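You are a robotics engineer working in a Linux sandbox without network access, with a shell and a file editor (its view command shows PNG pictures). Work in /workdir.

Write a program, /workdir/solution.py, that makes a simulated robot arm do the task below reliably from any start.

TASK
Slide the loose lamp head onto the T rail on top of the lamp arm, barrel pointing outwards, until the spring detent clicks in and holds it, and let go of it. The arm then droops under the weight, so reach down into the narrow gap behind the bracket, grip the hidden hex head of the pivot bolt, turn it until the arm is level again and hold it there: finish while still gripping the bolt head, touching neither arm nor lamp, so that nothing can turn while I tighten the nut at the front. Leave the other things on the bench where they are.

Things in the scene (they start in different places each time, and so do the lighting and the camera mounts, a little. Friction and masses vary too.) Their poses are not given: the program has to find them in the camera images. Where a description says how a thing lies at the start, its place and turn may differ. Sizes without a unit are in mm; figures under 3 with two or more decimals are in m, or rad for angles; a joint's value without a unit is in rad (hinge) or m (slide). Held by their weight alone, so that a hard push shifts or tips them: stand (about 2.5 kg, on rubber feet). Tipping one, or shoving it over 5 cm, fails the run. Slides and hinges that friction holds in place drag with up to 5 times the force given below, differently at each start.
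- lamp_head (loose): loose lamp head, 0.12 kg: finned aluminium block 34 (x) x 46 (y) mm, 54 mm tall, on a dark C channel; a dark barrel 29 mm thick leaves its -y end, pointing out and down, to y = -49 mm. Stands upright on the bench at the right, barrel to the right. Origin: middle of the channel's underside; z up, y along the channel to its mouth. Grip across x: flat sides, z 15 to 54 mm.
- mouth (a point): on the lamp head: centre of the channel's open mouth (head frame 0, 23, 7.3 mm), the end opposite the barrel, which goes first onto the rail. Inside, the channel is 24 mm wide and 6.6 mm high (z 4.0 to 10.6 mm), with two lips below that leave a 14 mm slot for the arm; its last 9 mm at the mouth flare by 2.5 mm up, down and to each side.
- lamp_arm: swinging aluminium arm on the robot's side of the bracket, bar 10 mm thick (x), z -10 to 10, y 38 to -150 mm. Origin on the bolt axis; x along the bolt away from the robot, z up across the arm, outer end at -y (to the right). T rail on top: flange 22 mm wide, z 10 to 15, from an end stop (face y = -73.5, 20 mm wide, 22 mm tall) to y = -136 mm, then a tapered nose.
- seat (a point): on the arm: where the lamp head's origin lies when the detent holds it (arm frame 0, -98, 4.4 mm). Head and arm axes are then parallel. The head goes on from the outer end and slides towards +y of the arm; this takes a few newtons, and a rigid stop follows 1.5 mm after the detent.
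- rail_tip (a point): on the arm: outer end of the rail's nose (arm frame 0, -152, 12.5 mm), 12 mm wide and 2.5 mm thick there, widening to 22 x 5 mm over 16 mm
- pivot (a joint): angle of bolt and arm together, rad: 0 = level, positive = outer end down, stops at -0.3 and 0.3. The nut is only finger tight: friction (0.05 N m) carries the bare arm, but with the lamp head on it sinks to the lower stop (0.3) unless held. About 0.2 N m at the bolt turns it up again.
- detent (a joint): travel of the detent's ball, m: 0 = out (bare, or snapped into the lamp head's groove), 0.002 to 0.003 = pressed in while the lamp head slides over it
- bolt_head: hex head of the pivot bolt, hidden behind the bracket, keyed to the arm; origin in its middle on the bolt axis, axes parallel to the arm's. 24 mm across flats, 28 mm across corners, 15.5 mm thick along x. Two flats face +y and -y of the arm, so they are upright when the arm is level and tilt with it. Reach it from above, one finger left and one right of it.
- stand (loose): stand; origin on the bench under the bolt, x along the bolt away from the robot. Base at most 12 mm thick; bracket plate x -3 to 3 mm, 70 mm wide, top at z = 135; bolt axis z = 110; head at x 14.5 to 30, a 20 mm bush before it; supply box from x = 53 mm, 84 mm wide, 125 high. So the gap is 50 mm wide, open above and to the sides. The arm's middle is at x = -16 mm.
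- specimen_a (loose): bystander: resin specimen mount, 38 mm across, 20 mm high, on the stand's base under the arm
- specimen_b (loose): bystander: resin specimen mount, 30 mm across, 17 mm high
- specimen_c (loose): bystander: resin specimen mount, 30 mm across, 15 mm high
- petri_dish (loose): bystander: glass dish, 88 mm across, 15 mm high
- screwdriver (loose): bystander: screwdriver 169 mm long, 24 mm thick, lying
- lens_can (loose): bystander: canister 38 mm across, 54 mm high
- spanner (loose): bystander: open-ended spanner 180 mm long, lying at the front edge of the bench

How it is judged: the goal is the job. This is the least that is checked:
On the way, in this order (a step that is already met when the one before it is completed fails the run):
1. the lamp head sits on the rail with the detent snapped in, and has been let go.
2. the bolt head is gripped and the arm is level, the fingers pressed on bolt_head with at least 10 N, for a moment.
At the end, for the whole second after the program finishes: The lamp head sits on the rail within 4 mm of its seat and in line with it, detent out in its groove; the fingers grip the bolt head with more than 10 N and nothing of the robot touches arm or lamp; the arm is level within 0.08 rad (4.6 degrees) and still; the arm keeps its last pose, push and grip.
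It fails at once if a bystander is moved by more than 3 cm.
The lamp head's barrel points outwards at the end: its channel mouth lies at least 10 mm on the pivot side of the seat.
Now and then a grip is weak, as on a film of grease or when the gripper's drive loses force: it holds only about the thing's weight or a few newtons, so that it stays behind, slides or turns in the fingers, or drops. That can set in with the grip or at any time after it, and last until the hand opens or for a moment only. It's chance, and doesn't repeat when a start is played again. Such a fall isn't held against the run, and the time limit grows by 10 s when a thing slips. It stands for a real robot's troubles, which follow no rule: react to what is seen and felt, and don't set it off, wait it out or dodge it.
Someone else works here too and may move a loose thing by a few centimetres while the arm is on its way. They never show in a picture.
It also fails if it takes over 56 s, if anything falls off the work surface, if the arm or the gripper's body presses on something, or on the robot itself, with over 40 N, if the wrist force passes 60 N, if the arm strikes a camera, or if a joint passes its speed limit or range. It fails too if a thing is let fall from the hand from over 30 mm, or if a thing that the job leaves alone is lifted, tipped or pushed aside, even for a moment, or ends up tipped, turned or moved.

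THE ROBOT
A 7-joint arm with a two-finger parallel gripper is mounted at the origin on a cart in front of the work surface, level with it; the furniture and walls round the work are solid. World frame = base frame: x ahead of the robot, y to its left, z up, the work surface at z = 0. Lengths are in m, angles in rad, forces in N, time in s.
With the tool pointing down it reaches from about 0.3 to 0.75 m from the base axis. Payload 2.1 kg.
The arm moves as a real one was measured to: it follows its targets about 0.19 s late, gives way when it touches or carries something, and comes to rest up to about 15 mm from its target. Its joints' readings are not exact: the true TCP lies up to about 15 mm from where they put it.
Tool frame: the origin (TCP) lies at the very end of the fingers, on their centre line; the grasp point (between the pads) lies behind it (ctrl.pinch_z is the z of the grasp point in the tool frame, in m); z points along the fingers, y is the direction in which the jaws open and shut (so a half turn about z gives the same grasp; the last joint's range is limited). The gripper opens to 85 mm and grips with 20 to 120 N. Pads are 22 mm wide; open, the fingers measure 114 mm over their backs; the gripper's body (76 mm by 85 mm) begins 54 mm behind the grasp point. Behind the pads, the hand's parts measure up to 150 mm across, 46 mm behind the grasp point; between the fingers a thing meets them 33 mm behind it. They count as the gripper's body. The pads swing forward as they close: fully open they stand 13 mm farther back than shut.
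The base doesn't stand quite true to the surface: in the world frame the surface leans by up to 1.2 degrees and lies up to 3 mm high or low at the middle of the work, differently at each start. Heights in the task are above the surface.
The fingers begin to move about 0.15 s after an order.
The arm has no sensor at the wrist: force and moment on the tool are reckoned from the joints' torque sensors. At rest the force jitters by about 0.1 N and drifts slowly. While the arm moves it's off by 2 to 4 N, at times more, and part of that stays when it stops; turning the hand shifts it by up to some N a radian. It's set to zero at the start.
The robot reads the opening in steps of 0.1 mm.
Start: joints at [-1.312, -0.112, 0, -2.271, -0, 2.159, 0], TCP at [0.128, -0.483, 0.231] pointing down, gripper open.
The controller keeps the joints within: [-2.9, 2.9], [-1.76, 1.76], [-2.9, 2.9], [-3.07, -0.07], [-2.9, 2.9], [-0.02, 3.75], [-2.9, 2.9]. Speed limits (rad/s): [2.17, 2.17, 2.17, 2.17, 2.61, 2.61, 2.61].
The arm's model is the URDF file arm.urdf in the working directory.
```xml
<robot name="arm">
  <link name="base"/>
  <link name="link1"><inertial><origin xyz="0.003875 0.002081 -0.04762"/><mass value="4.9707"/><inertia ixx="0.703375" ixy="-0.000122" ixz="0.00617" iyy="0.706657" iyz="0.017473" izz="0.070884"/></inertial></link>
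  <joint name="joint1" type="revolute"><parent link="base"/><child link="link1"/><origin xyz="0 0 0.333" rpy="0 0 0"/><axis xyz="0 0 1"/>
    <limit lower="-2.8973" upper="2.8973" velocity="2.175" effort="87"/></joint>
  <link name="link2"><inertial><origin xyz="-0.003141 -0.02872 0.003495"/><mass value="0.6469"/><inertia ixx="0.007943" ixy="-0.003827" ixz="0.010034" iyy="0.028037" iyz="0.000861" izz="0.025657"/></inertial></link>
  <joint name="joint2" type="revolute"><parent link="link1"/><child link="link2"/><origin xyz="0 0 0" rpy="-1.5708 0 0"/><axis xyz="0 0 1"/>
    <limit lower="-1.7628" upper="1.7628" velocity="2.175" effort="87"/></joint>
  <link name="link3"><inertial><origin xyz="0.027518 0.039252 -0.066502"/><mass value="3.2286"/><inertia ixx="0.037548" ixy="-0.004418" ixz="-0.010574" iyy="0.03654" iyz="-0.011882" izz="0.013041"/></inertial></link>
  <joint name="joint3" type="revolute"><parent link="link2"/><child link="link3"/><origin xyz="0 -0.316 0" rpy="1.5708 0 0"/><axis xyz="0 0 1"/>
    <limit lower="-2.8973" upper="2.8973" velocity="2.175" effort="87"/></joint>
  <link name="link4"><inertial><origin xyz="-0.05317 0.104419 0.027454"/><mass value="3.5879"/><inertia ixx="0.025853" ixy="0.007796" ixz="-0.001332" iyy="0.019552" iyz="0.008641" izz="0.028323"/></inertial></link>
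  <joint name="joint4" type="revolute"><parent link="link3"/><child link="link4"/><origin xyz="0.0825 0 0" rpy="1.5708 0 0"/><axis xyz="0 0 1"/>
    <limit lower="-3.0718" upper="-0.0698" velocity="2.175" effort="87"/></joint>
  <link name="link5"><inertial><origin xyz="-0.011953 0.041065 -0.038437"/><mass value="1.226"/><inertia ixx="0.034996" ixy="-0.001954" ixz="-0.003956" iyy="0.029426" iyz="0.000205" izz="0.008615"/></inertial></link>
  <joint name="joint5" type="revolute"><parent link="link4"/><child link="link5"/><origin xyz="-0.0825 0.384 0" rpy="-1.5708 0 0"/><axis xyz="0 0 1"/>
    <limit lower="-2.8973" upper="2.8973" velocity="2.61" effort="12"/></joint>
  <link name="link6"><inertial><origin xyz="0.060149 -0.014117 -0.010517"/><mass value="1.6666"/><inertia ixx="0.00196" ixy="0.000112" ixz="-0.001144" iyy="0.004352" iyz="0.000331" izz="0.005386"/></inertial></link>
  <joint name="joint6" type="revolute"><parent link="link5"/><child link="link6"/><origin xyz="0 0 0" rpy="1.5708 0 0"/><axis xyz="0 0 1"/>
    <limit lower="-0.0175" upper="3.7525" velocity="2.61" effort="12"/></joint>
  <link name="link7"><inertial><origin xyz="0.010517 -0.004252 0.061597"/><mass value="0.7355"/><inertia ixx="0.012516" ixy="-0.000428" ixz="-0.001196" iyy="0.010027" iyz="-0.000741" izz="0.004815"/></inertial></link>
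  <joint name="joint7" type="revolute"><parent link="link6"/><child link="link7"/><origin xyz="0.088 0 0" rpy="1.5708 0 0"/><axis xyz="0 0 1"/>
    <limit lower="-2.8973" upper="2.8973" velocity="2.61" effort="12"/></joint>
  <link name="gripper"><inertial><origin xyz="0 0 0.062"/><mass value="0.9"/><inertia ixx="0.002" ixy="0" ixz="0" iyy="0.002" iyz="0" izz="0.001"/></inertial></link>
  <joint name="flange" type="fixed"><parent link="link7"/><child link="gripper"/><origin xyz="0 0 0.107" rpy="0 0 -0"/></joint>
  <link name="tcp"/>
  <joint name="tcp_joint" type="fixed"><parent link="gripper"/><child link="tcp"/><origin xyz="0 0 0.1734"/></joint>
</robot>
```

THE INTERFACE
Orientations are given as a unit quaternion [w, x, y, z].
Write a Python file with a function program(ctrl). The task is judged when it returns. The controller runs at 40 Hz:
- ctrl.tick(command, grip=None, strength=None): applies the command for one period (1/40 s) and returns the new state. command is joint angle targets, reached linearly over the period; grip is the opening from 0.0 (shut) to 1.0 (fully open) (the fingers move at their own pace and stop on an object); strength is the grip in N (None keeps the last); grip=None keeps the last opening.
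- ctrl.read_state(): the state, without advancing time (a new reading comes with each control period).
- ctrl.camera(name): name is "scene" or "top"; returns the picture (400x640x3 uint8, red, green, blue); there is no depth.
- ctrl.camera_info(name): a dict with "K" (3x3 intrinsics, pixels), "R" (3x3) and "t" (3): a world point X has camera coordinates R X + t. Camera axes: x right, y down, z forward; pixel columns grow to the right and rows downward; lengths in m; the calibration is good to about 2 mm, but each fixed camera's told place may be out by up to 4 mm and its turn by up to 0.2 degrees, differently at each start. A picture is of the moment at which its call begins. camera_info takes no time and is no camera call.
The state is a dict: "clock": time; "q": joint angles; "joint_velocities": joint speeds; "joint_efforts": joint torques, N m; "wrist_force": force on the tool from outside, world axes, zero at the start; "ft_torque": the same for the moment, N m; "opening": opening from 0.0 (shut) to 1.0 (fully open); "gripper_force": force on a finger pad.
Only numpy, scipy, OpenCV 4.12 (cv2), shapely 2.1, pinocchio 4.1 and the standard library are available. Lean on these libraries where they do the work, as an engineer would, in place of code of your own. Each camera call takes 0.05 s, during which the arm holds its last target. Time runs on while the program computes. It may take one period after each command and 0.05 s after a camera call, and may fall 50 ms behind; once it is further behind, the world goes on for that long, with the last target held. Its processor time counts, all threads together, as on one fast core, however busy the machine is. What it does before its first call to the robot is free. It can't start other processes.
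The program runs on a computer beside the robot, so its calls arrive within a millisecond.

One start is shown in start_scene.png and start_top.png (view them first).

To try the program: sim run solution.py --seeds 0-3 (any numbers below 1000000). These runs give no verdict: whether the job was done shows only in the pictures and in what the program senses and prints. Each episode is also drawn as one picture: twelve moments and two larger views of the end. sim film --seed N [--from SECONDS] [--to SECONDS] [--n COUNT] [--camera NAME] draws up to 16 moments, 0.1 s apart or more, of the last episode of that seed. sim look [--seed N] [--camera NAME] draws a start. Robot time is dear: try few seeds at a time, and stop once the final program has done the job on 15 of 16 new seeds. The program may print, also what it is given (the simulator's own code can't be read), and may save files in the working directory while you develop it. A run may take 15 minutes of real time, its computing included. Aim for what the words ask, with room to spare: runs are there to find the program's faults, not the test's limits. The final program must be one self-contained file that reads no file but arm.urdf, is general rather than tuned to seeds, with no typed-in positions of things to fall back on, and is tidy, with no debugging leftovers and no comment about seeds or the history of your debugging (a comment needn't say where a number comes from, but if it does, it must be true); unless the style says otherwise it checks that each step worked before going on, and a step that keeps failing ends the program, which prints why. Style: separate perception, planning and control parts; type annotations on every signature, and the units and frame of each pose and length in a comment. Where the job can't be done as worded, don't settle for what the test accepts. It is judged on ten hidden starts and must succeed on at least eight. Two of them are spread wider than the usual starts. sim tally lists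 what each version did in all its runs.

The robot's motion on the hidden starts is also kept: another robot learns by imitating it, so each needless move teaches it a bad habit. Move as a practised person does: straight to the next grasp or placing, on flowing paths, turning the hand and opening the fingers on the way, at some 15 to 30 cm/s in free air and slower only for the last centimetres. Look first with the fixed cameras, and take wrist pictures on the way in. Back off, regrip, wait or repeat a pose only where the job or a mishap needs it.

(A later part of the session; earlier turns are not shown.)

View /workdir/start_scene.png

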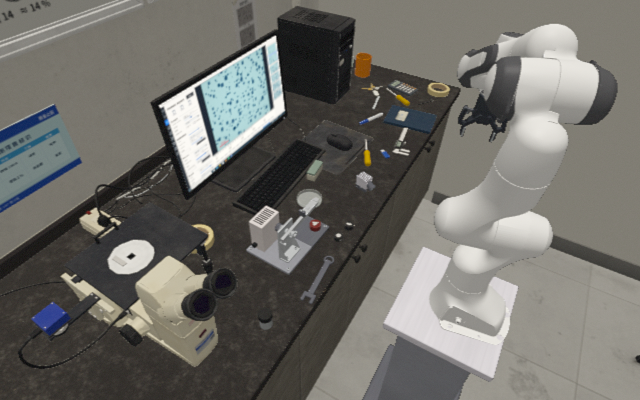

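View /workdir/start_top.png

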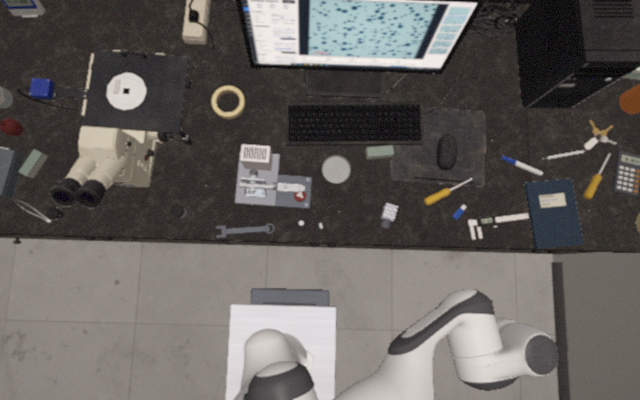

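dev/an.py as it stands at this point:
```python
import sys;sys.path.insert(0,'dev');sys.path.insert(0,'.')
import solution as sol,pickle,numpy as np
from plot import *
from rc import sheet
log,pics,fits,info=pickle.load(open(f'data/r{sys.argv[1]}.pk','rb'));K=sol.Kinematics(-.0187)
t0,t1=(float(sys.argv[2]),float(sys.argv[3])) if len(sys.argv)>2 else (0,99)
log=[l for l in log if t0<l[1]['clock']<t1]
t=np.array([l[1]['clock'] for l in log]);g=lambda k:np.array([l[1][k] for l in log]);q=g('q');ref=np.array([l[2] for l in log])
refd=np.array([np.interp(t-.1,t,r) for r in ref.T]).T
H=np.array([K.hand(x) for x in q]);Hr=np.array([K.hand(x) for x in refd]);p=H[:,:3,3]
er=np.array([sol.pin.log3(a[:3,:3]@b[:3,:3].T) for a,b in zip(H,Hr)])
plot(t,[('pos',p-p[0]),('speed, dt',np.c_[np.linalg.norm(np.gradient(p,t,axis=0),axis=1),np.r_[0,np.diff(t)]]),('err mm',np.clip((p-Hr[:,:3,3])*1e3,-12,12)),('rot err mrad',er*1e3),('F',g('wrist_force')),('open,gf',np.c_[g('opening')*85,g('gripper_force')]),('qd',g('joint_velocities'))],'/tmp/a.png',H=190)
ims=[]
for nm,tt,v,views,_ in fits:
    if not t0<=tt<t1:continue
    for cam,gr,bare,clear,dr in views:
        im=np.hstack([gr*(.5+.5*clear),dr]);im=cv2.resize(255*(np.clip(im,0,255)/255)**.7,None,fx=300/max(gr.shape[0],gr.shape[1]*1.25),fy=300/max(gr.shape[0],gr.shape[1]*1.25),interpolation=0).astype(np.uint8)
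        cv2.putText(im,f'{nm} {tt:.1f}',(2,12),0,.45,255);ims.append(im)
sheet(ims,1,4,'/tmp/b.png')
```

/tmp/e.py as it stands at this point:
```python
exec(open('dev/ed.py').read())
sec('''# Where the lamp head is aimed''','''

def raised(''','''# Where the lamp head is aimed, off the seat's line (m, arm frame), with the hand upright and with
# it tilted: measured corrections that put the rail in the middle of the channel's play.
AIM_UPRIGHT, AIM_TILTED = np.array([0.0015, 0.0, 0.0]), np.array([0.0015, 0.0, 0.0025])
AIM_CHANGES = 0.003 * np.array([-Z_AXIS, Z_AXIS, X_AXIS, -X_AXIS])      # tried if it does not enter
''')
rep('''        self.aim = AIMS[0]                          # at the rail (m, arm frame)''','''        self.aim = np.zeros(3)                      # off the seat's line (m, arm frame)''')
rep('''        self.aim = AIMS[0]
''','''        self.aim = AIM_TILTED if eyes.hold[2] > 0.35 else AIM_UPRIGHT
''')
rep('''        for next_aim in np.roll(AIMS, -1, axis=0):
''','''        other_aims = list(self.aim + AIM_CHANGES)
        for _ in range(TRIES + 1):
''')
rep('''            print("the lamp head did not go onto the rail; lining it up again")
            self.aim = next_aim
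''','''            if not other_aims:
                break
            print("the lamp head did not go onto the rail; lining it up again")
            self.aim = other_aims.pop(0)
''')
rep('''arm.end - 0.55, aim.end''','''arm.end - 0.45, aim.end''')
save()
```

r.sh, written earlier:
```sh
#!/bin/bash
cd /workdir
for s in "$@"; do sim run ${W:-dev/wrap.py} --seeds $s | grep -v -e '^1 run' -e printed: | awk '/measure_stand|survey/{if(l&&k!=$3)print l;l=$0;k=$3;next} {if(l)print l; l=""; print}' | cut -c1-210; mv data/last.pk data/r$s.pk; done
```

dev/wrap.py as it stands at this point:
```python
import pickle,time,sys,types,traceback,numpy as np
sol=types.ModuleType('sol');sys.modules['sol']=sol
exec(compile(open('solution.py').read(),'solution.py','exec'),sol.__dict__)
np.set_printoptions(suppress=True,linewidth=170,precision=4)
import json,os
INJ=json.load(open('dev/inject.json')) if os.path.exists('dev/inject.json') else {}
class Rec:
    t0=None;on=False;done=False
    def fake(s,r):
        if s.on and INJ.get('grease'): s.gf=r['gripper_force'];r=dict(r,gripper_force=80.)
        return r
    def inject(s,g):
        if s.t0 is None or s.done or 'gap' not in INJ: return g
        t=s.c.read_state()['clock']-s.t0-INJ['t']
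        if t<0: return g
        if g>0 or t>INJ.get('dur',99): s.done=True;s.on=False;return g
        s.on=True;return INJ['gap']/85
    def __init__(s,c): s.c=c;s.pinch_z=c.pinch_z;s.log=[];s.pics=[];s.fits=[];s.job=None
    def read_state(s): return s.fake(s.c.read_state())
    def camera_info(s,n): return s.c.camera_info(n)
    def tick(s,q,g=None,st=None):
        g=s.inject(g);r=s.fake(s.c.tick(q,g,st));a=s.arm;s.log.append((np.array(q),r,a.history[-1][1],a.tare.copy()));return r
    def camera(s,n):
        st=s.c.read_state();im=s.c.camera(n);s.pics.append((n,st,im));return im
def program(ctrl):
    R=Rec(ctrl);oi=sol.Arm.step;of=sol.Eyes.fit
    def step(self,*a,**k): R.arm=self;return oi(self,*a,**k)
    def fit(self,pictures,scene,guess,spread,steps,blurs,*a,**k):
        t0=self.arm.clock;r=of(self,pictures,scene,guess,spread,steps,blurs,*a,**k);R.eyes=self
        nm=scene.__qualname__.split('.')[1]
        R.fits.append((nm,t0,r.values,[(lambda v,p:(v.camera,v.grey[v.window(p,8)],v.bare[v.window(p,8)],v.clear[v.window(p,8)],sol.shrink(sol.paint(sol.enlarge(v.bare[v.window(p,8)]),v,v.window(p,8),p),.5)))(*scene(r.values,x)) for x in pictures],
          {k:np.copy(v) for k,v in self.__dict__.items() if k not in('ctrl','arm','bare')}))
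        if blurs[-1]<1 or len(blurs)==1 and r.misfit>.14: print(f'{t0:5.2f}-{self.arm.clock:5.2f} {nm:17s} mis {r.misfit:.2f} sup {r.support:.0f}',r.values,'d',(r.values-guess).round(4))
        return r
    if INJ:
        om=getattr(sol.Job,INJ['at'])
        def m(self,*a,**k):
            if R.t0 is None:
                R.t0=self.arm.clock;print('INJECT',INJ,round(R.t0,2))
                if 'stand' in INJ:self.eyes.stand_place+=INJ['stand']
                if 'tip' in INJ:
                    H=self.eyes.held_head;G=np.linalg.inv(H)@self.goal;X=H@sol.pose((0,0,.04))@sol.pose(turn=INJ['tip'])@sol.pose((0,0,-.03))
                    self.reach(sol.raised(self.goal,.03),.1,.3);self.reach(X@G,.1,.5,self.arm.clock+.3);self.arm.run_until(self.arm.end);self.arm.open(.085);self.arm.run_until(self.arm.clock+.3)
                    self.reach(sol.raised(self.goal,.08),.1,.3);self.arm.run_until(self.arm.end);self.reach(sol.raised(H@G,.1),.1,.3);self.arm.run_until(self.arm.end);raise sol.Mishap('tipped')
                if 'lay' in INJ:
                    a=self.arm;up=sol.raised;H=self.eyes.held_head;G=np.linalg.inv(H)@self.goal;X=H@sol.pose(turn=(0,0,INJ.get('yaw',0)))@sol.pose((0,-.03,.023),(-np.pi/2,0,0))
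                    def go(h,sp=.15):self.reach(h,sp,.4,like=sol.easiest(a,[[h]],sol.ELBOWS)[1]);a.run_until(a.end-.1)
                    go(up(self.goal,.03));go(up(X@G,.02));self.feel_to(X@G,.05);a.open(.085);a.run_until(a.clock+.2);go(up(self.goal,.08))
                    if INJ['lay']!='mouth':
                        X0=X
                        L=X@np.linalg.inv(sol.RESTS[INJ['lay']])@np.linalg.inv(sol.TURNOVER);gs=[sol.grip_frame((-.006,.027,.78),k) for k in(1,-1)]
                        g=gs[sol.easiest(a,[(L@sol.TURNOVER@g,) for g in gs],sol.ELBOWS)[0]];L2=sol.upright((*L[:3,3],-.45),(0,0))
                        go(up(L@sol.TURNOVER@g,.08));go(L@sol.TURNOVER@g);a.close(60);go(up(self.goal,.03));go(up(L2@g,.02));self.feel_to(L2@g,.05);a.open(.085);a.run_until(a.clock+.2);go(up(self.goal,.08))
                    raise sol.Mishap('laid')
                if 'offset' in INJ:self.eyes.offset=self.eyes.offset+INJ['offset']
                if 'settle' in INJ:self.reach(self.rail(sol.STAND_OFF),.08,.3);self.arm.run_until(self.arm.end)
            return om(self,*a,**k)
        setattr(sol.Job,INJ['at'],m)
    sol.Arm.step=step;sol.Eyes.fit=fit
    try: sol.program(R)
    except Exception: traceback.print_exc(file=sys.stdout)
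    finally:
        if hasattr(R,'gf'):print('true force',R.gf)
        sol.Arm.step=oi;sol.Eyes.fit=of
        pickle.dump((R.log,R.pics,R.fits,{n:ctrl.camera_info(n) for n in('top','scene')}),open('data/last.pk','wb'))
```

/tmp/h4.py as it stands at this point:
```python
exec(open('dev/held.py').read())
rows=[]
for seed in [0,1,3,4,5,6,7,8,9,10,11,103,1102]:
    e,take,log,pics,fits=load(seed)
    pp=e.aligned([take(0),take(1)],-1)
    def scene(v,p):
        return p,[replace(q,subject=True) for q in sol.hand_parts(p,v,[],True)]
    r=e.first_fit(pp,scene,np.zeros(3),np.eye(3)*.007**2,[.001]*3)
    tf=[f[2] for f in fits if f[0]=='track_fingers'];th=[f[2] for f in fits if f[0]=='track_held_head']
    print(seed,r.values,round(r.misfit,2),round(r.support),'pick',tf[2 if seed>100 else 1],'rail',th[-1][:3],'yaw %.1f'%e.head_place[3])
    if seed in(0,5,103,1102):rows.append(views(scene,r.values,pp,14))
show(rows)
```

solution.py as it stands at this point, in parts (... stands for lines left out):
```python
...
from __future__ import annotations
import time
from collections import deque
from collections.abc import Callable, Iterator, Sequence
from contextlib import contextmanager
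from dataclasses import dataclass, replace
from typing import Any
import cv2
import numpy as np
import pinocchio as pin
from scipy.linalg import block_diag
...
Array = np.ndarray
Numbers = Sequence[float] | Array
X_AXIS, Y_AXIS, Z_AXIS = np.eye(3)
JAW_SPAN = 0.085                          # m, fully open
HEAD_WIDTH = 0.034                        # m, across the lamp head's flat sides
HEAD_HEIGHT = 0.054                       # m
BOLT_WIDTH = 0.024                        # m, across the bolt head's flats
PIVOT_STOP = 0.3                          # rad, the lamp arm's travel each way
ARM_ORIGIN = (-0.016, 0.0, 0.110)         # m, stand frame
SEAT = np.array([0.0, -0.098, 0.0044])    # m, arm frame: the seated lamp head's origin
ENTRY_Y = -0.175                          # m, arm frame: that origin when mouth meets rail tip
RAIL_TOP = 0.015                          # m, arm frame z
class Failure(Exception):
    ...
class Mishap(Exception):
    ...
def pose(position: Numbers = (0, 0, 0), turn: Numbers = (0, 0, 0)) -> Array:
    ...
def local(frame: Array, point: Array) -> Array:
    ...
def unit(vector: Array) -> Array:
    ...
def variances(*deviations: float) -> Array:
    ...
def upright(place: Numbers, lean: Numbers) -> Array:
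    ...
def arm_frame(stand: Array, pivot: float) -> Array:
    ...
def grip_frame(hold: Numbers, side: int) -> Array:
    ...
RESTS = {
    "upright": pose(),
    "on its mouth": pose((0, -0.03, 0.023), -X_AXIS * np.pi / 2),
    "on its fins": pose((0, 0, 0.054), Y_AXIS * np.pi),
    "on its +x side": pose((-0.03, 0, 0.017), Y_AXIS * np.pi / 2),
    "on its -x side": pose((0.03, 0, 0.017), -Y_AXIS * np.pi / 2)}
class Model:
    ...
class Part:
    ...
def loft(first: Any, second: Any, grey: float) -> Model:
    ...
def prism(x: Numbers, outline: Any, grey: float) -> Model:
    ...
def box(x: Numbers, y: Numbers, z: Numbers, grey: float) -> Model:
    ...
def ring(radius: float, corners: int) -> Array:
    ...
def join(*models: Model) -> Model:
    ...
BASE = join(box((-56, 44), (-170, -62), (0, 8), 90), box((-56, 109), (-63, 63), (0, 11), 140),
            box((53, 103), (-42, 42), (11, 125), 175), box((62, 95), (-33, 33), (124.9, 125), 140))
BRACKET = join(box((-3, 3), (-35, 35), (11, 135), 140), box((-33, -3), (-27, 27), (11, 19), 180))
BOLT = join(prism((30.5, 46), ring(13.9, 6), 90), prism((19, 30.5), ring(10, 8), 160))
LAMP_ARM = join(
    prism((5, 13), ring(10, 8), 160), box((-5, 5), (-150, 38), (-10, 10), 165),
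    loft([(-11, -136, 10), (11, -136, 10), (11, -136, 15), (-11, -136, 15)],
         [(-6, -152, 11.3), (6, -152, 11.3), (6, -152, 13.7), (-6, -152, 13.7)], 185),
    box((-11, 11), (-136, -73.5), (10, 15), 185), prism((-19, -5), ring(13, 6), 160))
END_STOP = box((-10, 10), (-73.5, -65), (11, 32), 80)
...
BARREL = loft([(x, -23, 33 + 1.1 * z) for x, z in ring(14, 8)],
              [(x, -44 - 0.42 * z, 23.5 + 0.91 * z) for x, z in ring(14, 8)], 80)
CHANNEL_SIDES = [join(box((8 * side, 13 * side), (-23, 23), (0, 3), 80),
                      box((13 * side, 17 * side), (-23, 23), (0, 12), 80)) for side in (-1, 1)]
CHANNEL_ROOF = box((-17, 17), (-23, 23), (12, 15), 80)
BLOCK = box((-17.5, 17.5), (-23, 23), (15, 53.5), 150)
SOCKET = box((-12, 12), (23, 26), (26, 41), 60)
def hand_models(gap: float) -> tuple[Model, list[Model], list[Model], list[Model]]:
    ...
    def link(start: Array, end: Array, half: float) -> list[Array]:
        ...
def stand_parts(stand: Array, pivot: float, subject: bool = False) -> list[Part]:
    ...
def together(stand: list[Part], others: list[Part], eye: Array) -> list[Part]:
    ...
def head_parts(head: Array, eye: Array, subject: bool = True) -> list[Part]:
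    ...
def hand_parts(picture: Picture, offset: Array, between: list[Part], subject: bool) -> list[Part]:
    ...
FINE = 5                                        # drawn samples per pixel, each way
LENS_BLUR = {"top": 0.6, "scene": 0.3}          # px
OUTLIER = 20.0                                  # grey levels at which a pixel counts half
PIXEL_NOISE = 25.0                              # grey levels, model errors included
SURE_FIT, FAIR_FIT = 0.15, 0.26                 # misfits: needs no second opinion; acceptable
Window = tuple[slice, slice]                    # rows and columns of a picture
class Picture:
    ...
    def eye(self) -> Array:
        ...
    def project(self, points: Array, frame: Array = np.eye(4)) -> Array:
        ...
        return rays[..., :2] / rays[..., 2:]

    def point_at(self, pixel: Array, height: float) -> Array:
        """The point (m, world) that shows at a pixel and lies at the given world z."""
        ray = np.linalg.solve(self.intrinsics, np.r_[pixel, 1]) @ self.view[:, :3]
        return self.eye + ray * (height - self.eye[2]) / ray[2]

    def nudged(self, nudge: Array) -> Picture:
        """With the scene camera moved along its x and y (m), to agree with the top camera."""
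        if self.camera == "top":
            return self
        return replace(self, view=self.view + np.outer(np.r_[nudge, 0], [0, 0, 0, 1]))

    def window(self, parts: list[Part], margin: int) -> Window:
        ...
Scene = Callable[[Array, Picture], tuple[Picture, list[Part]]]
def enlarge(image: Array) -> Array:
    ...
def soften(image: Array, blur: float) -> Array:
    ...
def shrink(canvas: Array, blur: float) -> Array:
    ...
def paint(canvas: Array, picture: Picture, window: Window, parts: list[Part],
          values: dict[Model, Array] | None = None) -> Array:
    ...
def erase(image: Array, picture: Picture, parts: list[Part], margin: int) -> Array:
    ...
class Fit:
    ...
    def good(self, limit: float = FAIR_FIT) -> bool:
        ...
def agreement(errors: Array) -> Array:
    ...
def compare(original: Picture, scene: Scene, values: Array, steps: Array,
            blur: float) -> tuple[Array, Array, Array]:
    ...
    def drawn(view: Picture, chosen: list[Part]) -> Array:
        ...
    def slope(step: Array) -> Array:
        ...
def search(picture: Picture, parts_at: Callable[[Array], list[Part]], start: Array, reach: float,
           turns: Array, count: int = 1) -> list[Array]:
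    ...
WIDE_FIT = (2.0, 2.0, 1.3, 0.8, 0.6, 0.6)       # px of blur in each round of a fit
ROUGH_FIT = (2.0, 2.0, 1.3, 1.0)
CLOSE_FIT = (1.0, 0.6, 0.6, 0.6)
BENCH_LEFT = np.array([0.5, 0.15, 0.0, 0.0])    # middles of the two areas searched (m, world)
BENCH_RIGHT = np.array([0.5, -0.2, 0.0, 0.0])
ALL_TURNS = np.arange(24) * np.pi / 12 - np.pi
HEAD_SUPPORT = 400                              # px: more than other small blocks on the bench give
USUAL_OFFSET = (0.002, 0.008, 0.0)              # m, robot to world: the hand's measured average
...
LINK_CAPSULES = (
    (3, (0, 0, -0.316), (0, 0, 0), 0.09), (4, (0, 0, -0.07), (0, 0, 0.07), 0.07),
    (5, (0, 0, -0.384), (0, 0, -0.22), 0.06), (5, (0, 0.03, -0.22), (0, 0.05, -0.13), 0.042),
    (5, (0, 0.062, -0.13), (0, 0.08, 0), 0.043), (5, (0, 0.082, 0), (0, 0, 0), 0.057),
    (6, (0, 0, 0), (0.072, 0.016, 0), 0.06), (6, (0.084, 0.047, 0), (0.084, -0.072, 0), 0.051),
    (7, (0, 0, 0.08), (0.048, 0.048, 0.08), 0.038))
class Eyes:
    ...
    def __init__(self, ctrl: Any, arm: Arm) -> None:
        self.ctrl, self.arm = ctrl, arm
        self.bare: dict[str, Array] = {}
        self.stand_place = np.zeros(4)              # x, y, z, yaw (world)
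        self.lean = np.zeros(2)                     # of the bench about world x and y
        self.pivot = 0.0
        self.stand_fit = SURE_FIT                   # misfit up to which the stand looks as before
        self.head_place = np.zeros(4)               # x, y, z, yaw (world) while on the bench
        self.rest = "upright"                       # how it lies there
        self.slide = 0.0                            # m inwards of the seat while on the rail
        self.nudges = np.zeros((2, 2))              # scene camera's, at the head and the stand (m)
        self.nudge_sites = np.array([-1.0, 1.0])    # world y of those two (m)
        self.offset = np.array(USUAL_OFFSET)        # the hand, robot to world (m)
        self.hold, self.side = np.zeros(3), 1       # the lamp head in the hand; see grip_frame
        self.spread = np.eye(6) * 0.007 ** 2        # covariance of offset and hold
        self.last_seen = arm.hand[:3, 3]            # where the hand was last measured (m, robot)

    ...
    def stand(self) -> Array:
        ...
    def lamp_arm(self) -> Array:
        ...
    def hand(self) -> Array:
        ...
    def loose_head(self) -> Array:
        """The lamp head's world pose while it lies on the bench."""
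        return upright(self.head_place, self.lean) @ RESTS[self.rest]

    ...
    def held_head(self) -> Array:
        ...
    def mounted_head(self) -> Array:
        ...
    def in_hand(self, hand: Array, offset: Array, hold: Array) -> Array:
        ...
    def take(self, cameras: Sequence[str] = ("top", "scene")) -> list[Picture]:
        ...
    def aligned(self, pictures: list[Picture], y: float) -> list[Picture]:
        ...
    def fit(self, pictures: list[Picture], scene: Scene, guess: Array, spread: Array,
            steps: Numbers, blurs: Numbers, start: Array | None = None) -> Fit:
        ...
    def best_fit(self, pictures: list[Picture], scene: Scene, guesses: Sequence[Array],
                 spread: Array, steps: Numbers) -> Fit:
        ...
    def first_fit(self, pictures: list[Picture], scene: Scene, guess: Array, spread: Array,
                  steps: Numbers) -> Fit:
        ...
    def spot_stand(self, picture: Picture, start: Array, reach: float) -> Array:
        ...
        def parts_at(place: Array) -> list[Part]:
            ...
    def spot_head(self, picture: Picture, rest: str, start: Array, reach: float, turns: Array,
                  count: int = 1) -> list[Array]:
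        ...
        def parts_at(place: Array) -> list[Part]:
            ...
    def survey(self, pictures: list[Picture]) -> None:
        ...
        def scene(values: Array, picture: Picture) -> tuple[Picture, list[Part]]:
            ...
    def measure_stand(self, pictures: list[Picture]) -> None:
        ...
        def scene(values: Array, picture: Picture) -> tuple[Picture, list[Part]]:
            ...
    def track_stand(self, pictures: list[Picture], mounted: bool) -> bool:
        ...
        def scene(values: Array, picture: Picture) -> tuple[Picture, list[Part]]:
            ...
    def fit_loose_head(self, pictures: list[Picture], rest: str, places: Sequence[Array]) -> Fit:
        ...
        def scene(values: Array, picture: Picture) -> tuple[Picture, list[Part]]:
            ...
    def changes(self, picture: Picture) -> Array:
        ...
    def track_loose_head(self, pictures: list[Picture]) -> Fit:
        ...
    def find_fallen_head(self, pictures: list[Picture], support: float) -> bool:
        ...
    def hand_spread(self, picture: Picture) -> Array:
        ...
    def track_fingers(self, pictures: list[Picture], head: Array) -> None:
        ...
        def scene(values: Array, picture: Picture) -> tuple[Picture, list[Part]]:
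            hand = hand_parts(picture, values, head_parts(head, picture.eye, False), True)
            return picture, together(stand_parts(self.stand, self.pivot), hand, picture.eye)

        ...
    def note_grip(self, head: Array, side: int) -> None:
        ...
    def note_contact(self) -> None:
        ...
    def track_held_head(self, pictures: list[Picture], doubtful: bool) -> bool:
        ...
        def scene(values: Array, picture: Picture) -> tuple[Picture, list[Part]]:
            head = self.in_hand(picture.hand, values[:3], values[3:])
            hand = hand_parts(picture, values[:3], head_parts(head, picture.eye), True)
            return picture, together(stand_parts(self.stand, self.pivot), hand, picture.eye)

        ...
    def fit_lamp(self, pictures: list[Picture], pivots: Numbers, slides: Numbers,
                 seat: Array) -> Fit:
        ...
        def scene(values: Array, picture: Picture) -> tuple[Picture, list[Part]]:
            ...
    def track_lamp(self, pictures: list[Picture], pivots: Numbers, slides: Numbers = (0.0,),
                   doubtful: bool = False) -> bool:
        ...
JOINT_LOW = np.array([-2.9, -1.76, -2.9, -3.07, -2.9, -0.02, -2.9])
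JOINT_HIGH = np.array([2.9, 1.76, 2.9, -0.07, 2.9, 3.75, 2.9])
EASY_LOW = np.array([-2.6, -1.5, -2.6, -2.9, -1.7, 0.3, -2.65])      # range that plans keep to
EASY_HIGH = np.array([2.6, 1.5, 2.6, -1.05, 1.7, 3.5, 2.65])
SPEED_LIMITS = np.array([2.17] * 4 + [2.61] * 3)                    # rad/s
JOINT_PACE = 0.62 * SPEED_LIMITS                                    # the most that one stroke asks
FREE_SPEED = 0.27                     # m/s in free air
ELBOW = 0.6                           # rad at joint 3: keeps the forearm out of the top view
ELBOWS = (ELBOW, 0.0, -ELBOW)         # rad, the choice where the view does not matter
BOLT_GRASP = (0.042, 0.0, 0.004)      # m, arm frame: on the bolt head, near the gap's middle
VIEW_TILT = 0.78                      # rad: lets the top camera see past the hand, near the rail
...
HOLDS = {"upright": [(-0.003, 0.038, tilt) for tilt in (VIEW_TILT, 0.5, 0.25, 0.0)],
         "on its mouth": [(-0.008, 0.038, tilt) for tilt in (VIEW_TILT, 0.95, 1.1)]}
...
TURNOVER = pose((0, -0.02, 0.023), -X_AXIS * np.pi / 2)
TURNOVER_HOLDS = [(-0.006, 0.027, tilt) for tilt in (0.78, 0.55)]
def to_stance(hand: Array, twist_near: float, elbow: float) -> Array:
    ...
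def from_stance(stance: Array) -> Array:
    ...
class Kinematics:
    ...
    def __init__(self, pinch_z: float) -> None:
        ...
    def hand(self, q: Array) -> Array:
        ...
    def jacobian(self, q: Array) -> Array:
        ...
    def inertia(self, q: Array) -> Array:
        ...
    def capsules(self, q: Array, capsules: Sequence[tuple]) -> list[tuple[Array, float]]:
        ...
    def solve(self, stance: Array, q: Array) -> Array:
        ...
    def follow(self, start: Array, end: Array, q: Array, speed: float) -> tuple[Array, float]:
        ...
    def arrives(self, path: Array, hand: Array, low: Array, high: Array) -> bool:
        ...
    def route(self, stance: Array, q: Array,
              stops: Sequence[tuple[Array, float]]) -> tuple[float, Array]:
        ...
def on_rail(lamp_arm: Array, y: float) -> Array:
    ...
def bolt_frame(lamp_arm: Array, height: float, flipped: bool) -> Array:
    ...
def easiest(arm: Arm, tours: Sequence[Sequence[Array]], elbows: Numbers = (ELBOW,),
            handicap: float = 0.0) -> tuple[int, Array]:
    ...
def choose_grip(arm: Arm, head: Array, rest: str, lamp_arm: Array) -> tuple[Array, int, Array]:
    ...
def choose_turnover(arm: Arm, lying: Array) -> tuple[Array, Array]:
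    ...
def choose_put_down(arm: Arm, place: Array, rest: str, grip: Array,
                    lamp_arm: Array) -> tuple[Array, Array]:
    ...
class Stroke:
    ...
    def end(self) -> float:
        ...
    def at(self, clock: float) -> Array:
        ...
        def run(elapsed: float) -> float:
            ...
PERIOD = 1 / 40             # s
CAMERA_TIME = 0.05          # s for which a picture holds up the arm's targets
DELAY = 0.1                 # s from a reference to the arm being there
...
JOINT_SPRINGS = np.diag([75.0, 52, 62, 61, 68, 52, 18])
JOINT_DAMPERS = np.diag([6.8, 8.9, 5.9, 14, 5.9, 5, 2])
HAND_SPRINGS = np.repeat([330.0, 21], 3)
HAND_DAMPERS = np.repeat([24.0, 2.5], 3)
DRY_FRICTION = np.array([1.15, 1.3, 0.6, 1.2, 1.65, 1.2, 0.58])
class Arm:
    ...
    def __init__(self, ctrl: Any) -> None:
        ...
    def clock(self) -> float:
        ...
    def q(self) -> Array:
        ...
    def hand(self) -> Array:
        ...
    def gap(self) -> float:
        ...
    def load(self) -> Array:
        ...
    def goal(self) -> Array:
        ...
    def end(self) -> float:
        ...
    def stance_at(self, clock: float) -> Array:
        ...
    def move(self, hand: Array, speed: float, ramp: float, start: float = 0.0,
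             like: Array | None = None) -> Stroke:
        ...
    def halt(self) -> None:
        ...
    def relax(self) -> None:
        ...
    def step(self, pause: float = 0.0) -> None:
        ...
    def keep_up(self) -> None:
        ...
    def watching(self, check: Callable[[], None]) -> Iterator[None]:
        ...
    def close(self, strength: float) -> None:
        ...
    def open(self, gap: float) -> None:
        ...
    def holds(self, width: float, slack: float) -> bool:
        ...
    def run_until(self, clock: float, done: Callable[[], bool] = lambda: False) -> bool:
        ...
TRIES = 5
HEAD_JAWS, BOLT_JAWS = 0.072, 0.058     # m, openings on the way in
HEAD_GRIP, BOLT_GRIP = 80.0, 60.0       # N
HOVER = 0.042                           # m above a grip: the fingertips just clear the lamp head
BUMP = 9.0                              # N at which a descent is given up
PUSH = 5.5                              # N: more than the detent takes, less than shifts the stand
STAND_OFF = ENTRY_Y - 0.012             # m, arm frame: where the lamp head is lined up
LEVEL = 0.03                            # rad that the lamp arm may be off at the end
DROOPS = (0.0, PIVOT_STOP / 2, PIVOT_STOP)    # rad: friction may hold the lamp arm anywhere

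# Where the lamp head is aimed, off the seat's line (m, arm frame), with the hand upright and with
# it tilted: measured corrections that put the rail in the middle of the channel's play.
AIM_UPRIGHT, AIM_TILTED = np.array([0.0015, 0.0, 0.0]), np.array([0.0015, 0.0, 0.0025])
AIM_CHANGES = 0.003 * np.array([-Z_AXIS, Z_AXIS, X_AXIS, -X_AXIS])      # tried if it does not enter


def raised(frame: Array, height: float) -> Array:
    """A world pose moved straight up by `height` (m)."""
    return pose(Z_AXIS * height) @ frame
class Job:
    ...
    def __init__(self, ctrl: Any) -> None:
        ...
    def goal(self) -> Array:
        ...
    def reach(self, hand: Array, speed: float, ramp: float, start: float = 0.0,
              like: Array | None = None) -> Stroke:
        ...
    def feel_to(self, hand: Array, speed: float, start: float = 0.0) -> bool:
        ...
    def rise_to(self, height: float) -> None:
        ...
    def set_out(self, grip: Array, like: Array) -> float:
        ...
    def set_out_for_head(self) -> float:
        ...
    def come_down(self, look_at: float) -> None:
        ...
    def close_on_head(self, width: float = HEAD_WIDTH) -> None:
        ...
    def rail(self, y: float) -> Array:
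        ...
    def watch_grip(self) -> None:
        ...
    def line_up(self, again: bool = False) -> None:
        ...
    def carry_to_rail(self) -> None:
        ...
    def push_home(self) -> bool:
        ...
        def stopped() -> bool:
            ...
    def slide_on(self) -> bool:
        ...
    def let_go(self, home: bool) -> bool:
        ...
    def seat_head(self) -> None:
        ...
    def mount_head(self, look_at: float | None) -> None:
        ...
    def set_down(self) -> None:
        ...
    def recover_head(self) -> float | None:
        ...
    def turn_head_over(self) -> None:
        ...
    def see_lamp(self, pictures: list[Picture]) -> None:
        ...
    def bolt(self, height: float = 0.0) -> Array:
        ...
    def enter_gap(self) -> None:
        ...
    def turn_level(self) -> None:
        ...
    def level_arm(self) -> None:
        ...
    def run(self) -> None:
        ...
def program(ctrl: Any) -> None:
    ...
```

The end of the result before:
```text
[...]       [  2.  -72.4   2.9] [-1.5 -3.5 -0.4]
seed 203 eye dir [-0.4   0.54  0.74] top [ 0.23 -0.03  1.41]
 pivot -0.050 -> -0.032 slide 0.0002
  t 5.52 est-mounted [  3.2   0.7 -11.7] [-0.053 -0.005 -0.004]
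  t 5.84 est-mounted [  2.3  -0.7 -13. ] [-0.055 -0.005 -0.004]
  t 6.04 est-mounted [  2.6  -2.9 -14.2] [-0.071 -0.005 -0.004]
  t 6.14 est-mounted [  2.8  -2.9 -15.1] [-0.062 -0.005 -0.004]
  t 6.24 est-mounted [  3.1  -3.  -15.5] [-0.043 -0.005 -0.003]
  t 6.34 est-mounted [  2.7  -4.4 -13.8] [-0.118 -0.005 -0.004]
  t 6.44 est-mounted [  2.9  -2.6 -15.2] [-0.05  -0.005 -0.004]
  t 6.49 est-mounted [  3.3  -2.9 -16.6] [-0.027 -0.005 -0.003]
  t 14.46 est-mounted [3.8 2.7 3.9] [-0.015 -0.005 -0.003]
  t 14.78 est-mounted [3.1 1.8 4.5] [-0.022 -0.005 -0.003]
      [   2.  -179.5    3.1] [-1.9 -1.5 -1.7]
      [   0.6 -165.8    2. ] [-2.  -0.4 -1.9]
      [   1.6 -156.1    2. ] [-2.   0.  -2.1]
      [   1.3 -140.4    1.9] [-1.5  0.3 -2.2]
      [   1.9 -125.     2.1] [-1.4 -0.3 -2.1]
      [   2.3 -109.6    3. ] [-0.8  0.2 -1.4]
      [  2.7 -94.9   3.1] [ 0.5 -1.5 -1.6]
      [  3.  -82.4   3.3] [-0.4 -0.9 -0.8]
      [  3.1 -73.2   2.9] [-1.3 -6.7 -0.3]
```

```bash
cd /workdir && sed -i 's/np.array(\[0.0015, 0.0, 0.0\]), np.array(\[0.0015, 0.0, 0.0025\])/np.array([0.002, 0.0, 0.0]), np.array([0.002, 0.0, 0.0025])/' solution.py && grep -n "^AIM" solution.py && python - <<'E'
s=open('/workdir/dev/wrap.py').read()
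s=s.replace("    try: sol.program(R)\n","""    try:
        sol.program(R)
        K=R.arm.kinematics;q=R.log[-1][0];H0=K.hand(np.array(ctrl.read_state()['q']))
        for i in range(48):
            st=ctrl.tick(q);H=K.hand(np.array(st['q']))
            if i%12==11:print('after',(i+1)/40,'mm',((H[:3,3]-H0[:3,3])*1e3).round(2),'rad',sol.pin.log3(H[:3,:3]@H0[:3,:3].T).round(4),'grip',round(st['gripper_force'],1),'F',np.round(st['wrist_force'],1))
        R.arm.relax();R.eyes.track_lamp([sol.Eyes.take(R.eyes,['scene'])[0]],sol.DROOPS)
""")
open('/workdir/dev/wrap_hold.py','w').write(s)
E
W=dev/wrap_hold.py dev/r.sh 319 303 | grep -v -e track_f -e fit_loose -e survey
```

```text
1203:AIM_UPRIGHT, AIM_TILTED = np.array([0.002, 0.0, 0.0]), np.array([0.002, 0.0, 0.0025])
1204:AIM_CHANGES = 0.003 * np.array([-Z_AXIS, Z_AXIS, X_AXIS, -X_AXIS])      # tried if it does not enter
seed 319: ran (18.3 s, 0.7 s of it while the program computed)
  peaks (forces smoothed over 0.04 s; joint_speed as a share of its limit): {'wrist_N': 7.83, 'joint_speed': 0.62}; upsets: ['lamp_head was moved 15 mm at 1.8 s']
     0.72- 0.82 measure_stand     mis 0.08 sup 5875 [ 0.47    0.1124  0.     -0.0631  0.0045  0.0126 -0.0821  0.0025 -0.0001] d [-0.0013  0.0006  0.     -0.0131  0.0045  0.0126 -0.0821 -0.0013 -0.0001]
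     6.84- 7.04 track_held_head   mis 0.10 sup 437 [-0.0021  0.0079  0.0018 -0.0045  0.0388 -0.0151] d [ 0.0007 -0.0031  0.0023 -0.0023 -0.001  -0.0174]
     7.17- 7.29 track_held_head   mis 0.06 sup 208 [-0.0041  0.0079  0.0007 -0.0052  0.039  -0.0249] d [-0.002  -0.     -0.0011 -0.0007  0.0002 -0.0097]
     9.92- 9.92 fit_lamp          mis 0.11 sup 314 [-0.0597  0.0013] d [0.0076 0.0008]
    10.62-10.68 fit_lamp          mis 0.11 sup 344 [0.1346 0.0023] d [0.0004 0.0003]
    12.10-12.15 fit_lamp          mis 0.09 sup 371 [ 0.3005 -0.0011] d [0.0015 0.0001]
    15.25-15.25 fit_lamp          mis 0.10 sup 485 [0.0128 0.0015] d [-0.0005  0.0001]
    holding: lamp arm +0.7 degrees from level, lamp head +1.5 mm from its seat, grip 60 N
    after 0.3 mm [0. 0. 0.] rad [-0.      0.      0.0001] grip 59.9 F [0.4 2.4 1.3]
    after 0.6 mm [-0.    0.01 -0.  ] rad [-0.      0.      0.0001] grip 59.9 F [0.4 2.4 1.3]
    after 0.9 mm [-0.   -0.   -0.01] rad [-0.      0.      0.0001] grip 59.9 F [0.4 2.4 1.4]
    after 1.2 mm [-0.    0.01 -0.  ] rad [-0.0001 -0.      0.0001] grip 59.9 F [0.3 2.4 1.4]
    16.78-16.78 fit_lamp          mis 0.08 sup 246 [ 0.0127 -0.0022] d [-0.0021  0.0002]
seed 319 drawn, picture: /workdir/pics/film_96_319.png
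seed 303: ran (15.92 s, 0.64 s of it while the program computed)
  peaks (forces smoothed over 0.04 s; joint_speed as a share of its limit): {'wrist_N': 9.11, 'joint_speed': 0.62}
     0.87- 1.07 measure_stand     mis 0.09 sup 6307 [ 0.5019  0.2054 -0.0034 -0.0681 -0.0063  0.0036  0.0482  0.0063 -0.0018] d [-0.0008 -0.0003 -0.0034  0.0319 -0.0063  0.0036  0.0482  0.      0.0048]
     5.84- 6.04 track_held_head   mis 0.12 sup 548 [ 0.0055  0.0034  0.0031 -0.0166  0.0279  0.491 ] d [ 0.0055 -0.0169 -0.0045 -0.0126 -0.0117 -0.0076]
     6.17- 6.37 track_held_head   mis 0.09 sup 562 [ 0.0052  0.0024  0.0015 -0.0175  0.0273  0.4848] d [-0.0003 -0.0011 -0.0016 -0.0009 -0.0006 -0.0062]
     8.94- 8.94 fit_lamp          mis 0.13 sup 436 [0.0366 0.0018] d [ 0.0086 -0.0004]
     9.62- 9.67 fit_lamp          mis 0.11 sup 501 [ 0.0452 -0.0001] d [ 0.0012 -0.0002]
    10.74-10.77 fit_lamp          mis 0.11 sup 499 [0.0386 0.0006] d [0.0028 0.0001]
    12.92-12.92 fit_lamp          mis 0.10 sup 533 [0.0297 0.001 ] d [0.0023 0.0004]
    holding: lamp arm +1.7 degrees from level, lamp head +1.0 mm from its seat, grip 60 N
    after 0.3 mm [ 0.   -0.01 -0.  ] rad [-0.  0. -0.] grip 59.7 F [-1.   4.1  1.8]
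    after 0.6 mm [-0.   -0.01 -0.  ] rad [-0.  0. -0.] grip 59.7 F [-1.   4.   1.8]
    after 0.9 mm [ 0. -0.  0.] rad [-0.  0. -0.] grip 59.7 F [-1.1  4.2  1.8]
    after 1.2 mm [-0.   -0.01 -0.01] rad [-0.  0. -0.] grip 59.7 F [-1.   4.2  1.9]
    14.45-14.45 fit_lamp          mis 0.11 sup 327 [0.0252 0.0003] d [0.0013 0.0002]
seed 303 drawn, picture: /workdir/pics/film_97_303.png
```

```bash
cd /workdir && python - <<'E'
import pickle,numpy as np
np.set_printoptions(suppress=True,precision=4)
for f in pickle.load(open('data/r303.pk','rb'))[2]:
    if f[0] in('track_fingers','fit_loose_head'):print(f[0],round(f[1],2),f[2])
E
python dev/an.py 303 2 3.5
```

View /tmp/b.png

```text
fit_loose_head 2.59 [ 0.5135 -0.1769  1.0524]
fit_loose_head 2.69 [ 0.5133 -0.1765  1.0528]
track_fingers 2.77 [0.0006 0.0181 0.0054]
fit_loose_head 2.94 [ 0.5134 -0.1768  1.0525]
fit_loose_head 3.04 [ 0.5132 -0.1767  1.0513]
track_fingers 3.12 [0.     0.0203 0.0077]
track_fingers 10.79 [ 0.0027  0.0032 -0.0013]
```

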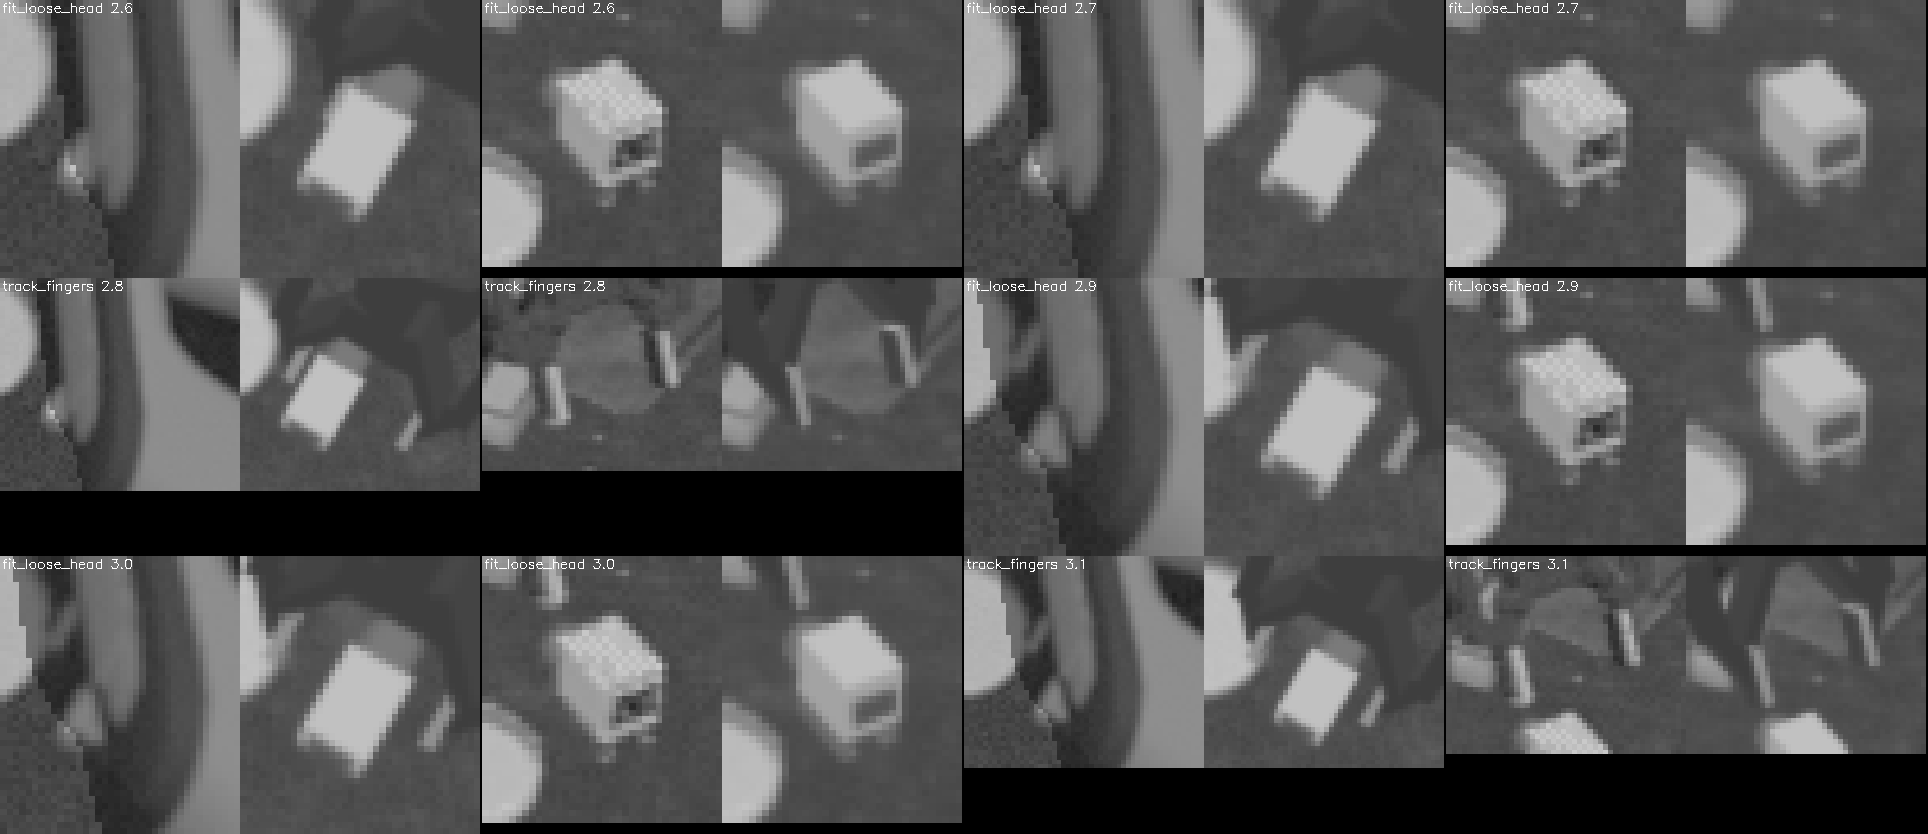

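```bash
cd /workdir && cp solution.py dev/v3.py && cat > /tmp/e.py <<'E'
exec(open('dev/ed.py').read())
rep('''    def nudged(self, nudge''','''    def sideways(self, shift: Array) -> Array:
        """The part of a shift of the hand (m, world) that lies across the line of sight. The rest
        would show only as a change of size, which is too slight to go by."""
        ray = unit(self.hand[:3, 3] - self.eye)
        return shift - ray * (shift @ ray)

    def nudged(self, nudge''')
rep('''            hand = hand_parts(picture, values, head_parts(head, picture.eye, False), True)
''','''            offset = self.offset + picture.sideways(values - self.offset)
            hand = hand_parts(picture, offset, head_parts(head, picture.eye, False), True)
''')
rep('''            head = self.in_hand(picture.hand, values[:3], values[3:])
            hand = hand_parts(picture, values[:3], head_parts(head, picture.eye), True)
''','''            offset = self.offset + picture.sideways(values[:3] - self.offset)
            head = self.in_hand(picture.hand, offset, values[3:])
            hand = hand_parts(picture, offset, head_parts(head, picture.eye), True)
''')
rep('''np.eye(6) * 0.007 ** 2''','''np.eye(6) * 0.005 ** 2''')
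save()
E
python /tmp/e.py; cat > /tmp/h8.py <<'E'
exec(open('dev/held.py').read())
for seed in [0,1,3,5,6,7,9,10,11,102,103,202,203,301,303,305,307,311,316,319]:
    e,take,log,pics,fits=load(seed)
    tf=[f for f in fits if f[0]=='track_fingers'][:2]
    for i,f in zip((2,4),tf):
        e.head_place=f[4]['head_place'];e.track_fingers([take(i),take(i+1)],e.loose_head)
    th=[f for f in fits if f[0]=='track_held_head'][0]
    print(seed,'old',(tf[1][2]*1e3).round(1),'new',(e.offset*1e3).round(1),'rail',(th[2][:3]*1e3).round(1),'hold err',((th[2][3:5]-(-.003,.038))*1e3).round(1),'yaw %.1f'%e.head_place[3])
E
python /tmp/h8.py
```

```text
0 old [ 7.3  4.  -3. ] new [ 7.1  4.4 -1.6] rail [ 4.7  4.9 -0.5] hold err [-1.   0.8] yaw -0.4
1 old [ 0.5 14.9 -7.9] new [  0.4  14.5 -10.5] rail [ 0.1 10.1 -5.1] hold err [1.3 0.7] yaw 2.1
3 old [5.  1.  3.4] new [5.4 0.4 1.8] rail [2.5 1.4 0.9] hold err [1.4 3.7] yaw -0.0
5 old [ 6.   7.  -2.1] new [5.2 7.2 1. ] rail [ 2.7  4.9 -0.6] hold err [3.2 3.1] yaw 0.6
6 old [2.9 8.  0.8] new [2.4 9.8 0.9] rail [0.7 4.1 2.4] hold err [-4.4 -2.4] yaw -2.6
7 old [-5.9 10.6 10.1] new [-5.8 10.4  9.2] rail [-1.6  3.3  7.2] hold err [ 2.1 -3.3] yaw -2.7
9 old [10.3  3.2 -6. ] new [10.2  3.4 -5.1] rail [ 7.3  2.  -5.9] hold err [1.4 1.7] yaw 0.0
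10 old [4.6 7.4 2.7] new [ 5.1  6.8 -1.4] rail [3.  5.7 0.8] hold err [-8.5 -3.5] yaw 0.2
11 old [-4.4  8.8 -6.7] new [-4.2  8.5 -7.8] rail [-2.8  2.6 -1.1] hold err [0.3 0.8] yaw 2.1
102 old [ 0.3 10.9  7.6] new [ 1.3 10.6  3.8] rail [6.5 8.6 3.3] hold err [-0.4 -3.4] yaw -3.0
103 old [-1.7 17.6  6.1] new [2. 8. 0.] rail [ 0.1 13.2  7. ] hold err [ 2.3 -5.1] yaw -2.8
202 old [ 2.7 10.6  2.7] new [3.3 8.9 1.1] rail [ 6.4  3.2 -0.9] hold err [-0.7 -0.4] yaw -1.5
203 old [ 2.3 17.1 -2. ] new [ 5.8  9.7 -8.7] rail [ 0.8 12.2 -7.7] hold err [ 2.1 11. ] yaw 0.8
301 old [ 1.4  5.7 -5.8] new [ 1.5  5.5 -6.3] rail [-0.9  1.5  1.4] hold err [ 0.6 -0.4] yaw 2.1
303 old [ 0.  20.3  7.7] new [ 5.2  9.7 -2. ] rail [5.5 3.4 3.1] hold err [-13.6 -10.1] yaw 1.1
305 old [ 2.8 12.9  0. ] new [ 3.3 12.1 -0.7] rail [ 5.6 11.4 -0.2] hold err [-1.3  0. ] yaw -2.0
307 old [ 2.8  9.3 -0.2] new [ 2.1 10.2  1.1] rail [ 5.7 10.8 -3.5] hold err [-2.2 -0.1] yaw -1.4
311 old [ 5.9 15.  -5.3] new [ 6.  15.1 -4.8] rail [ 6.1 11.1 -1. ] hold err [ 0.7 -1.4] yaw 1.9
316 old [-3.1  8.3  2.6] new [-2.   5.6 -0.2] rail [-1.   4.7  3.9] hold err [-3.3  0.5] yaw -1.8
319 old [-2.8 11.  -0.5] new [-1.   6.9 -4. ] rail [-2.1  7.9  1.8] hold err [-1.5  0.8] yaw -2.5
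```

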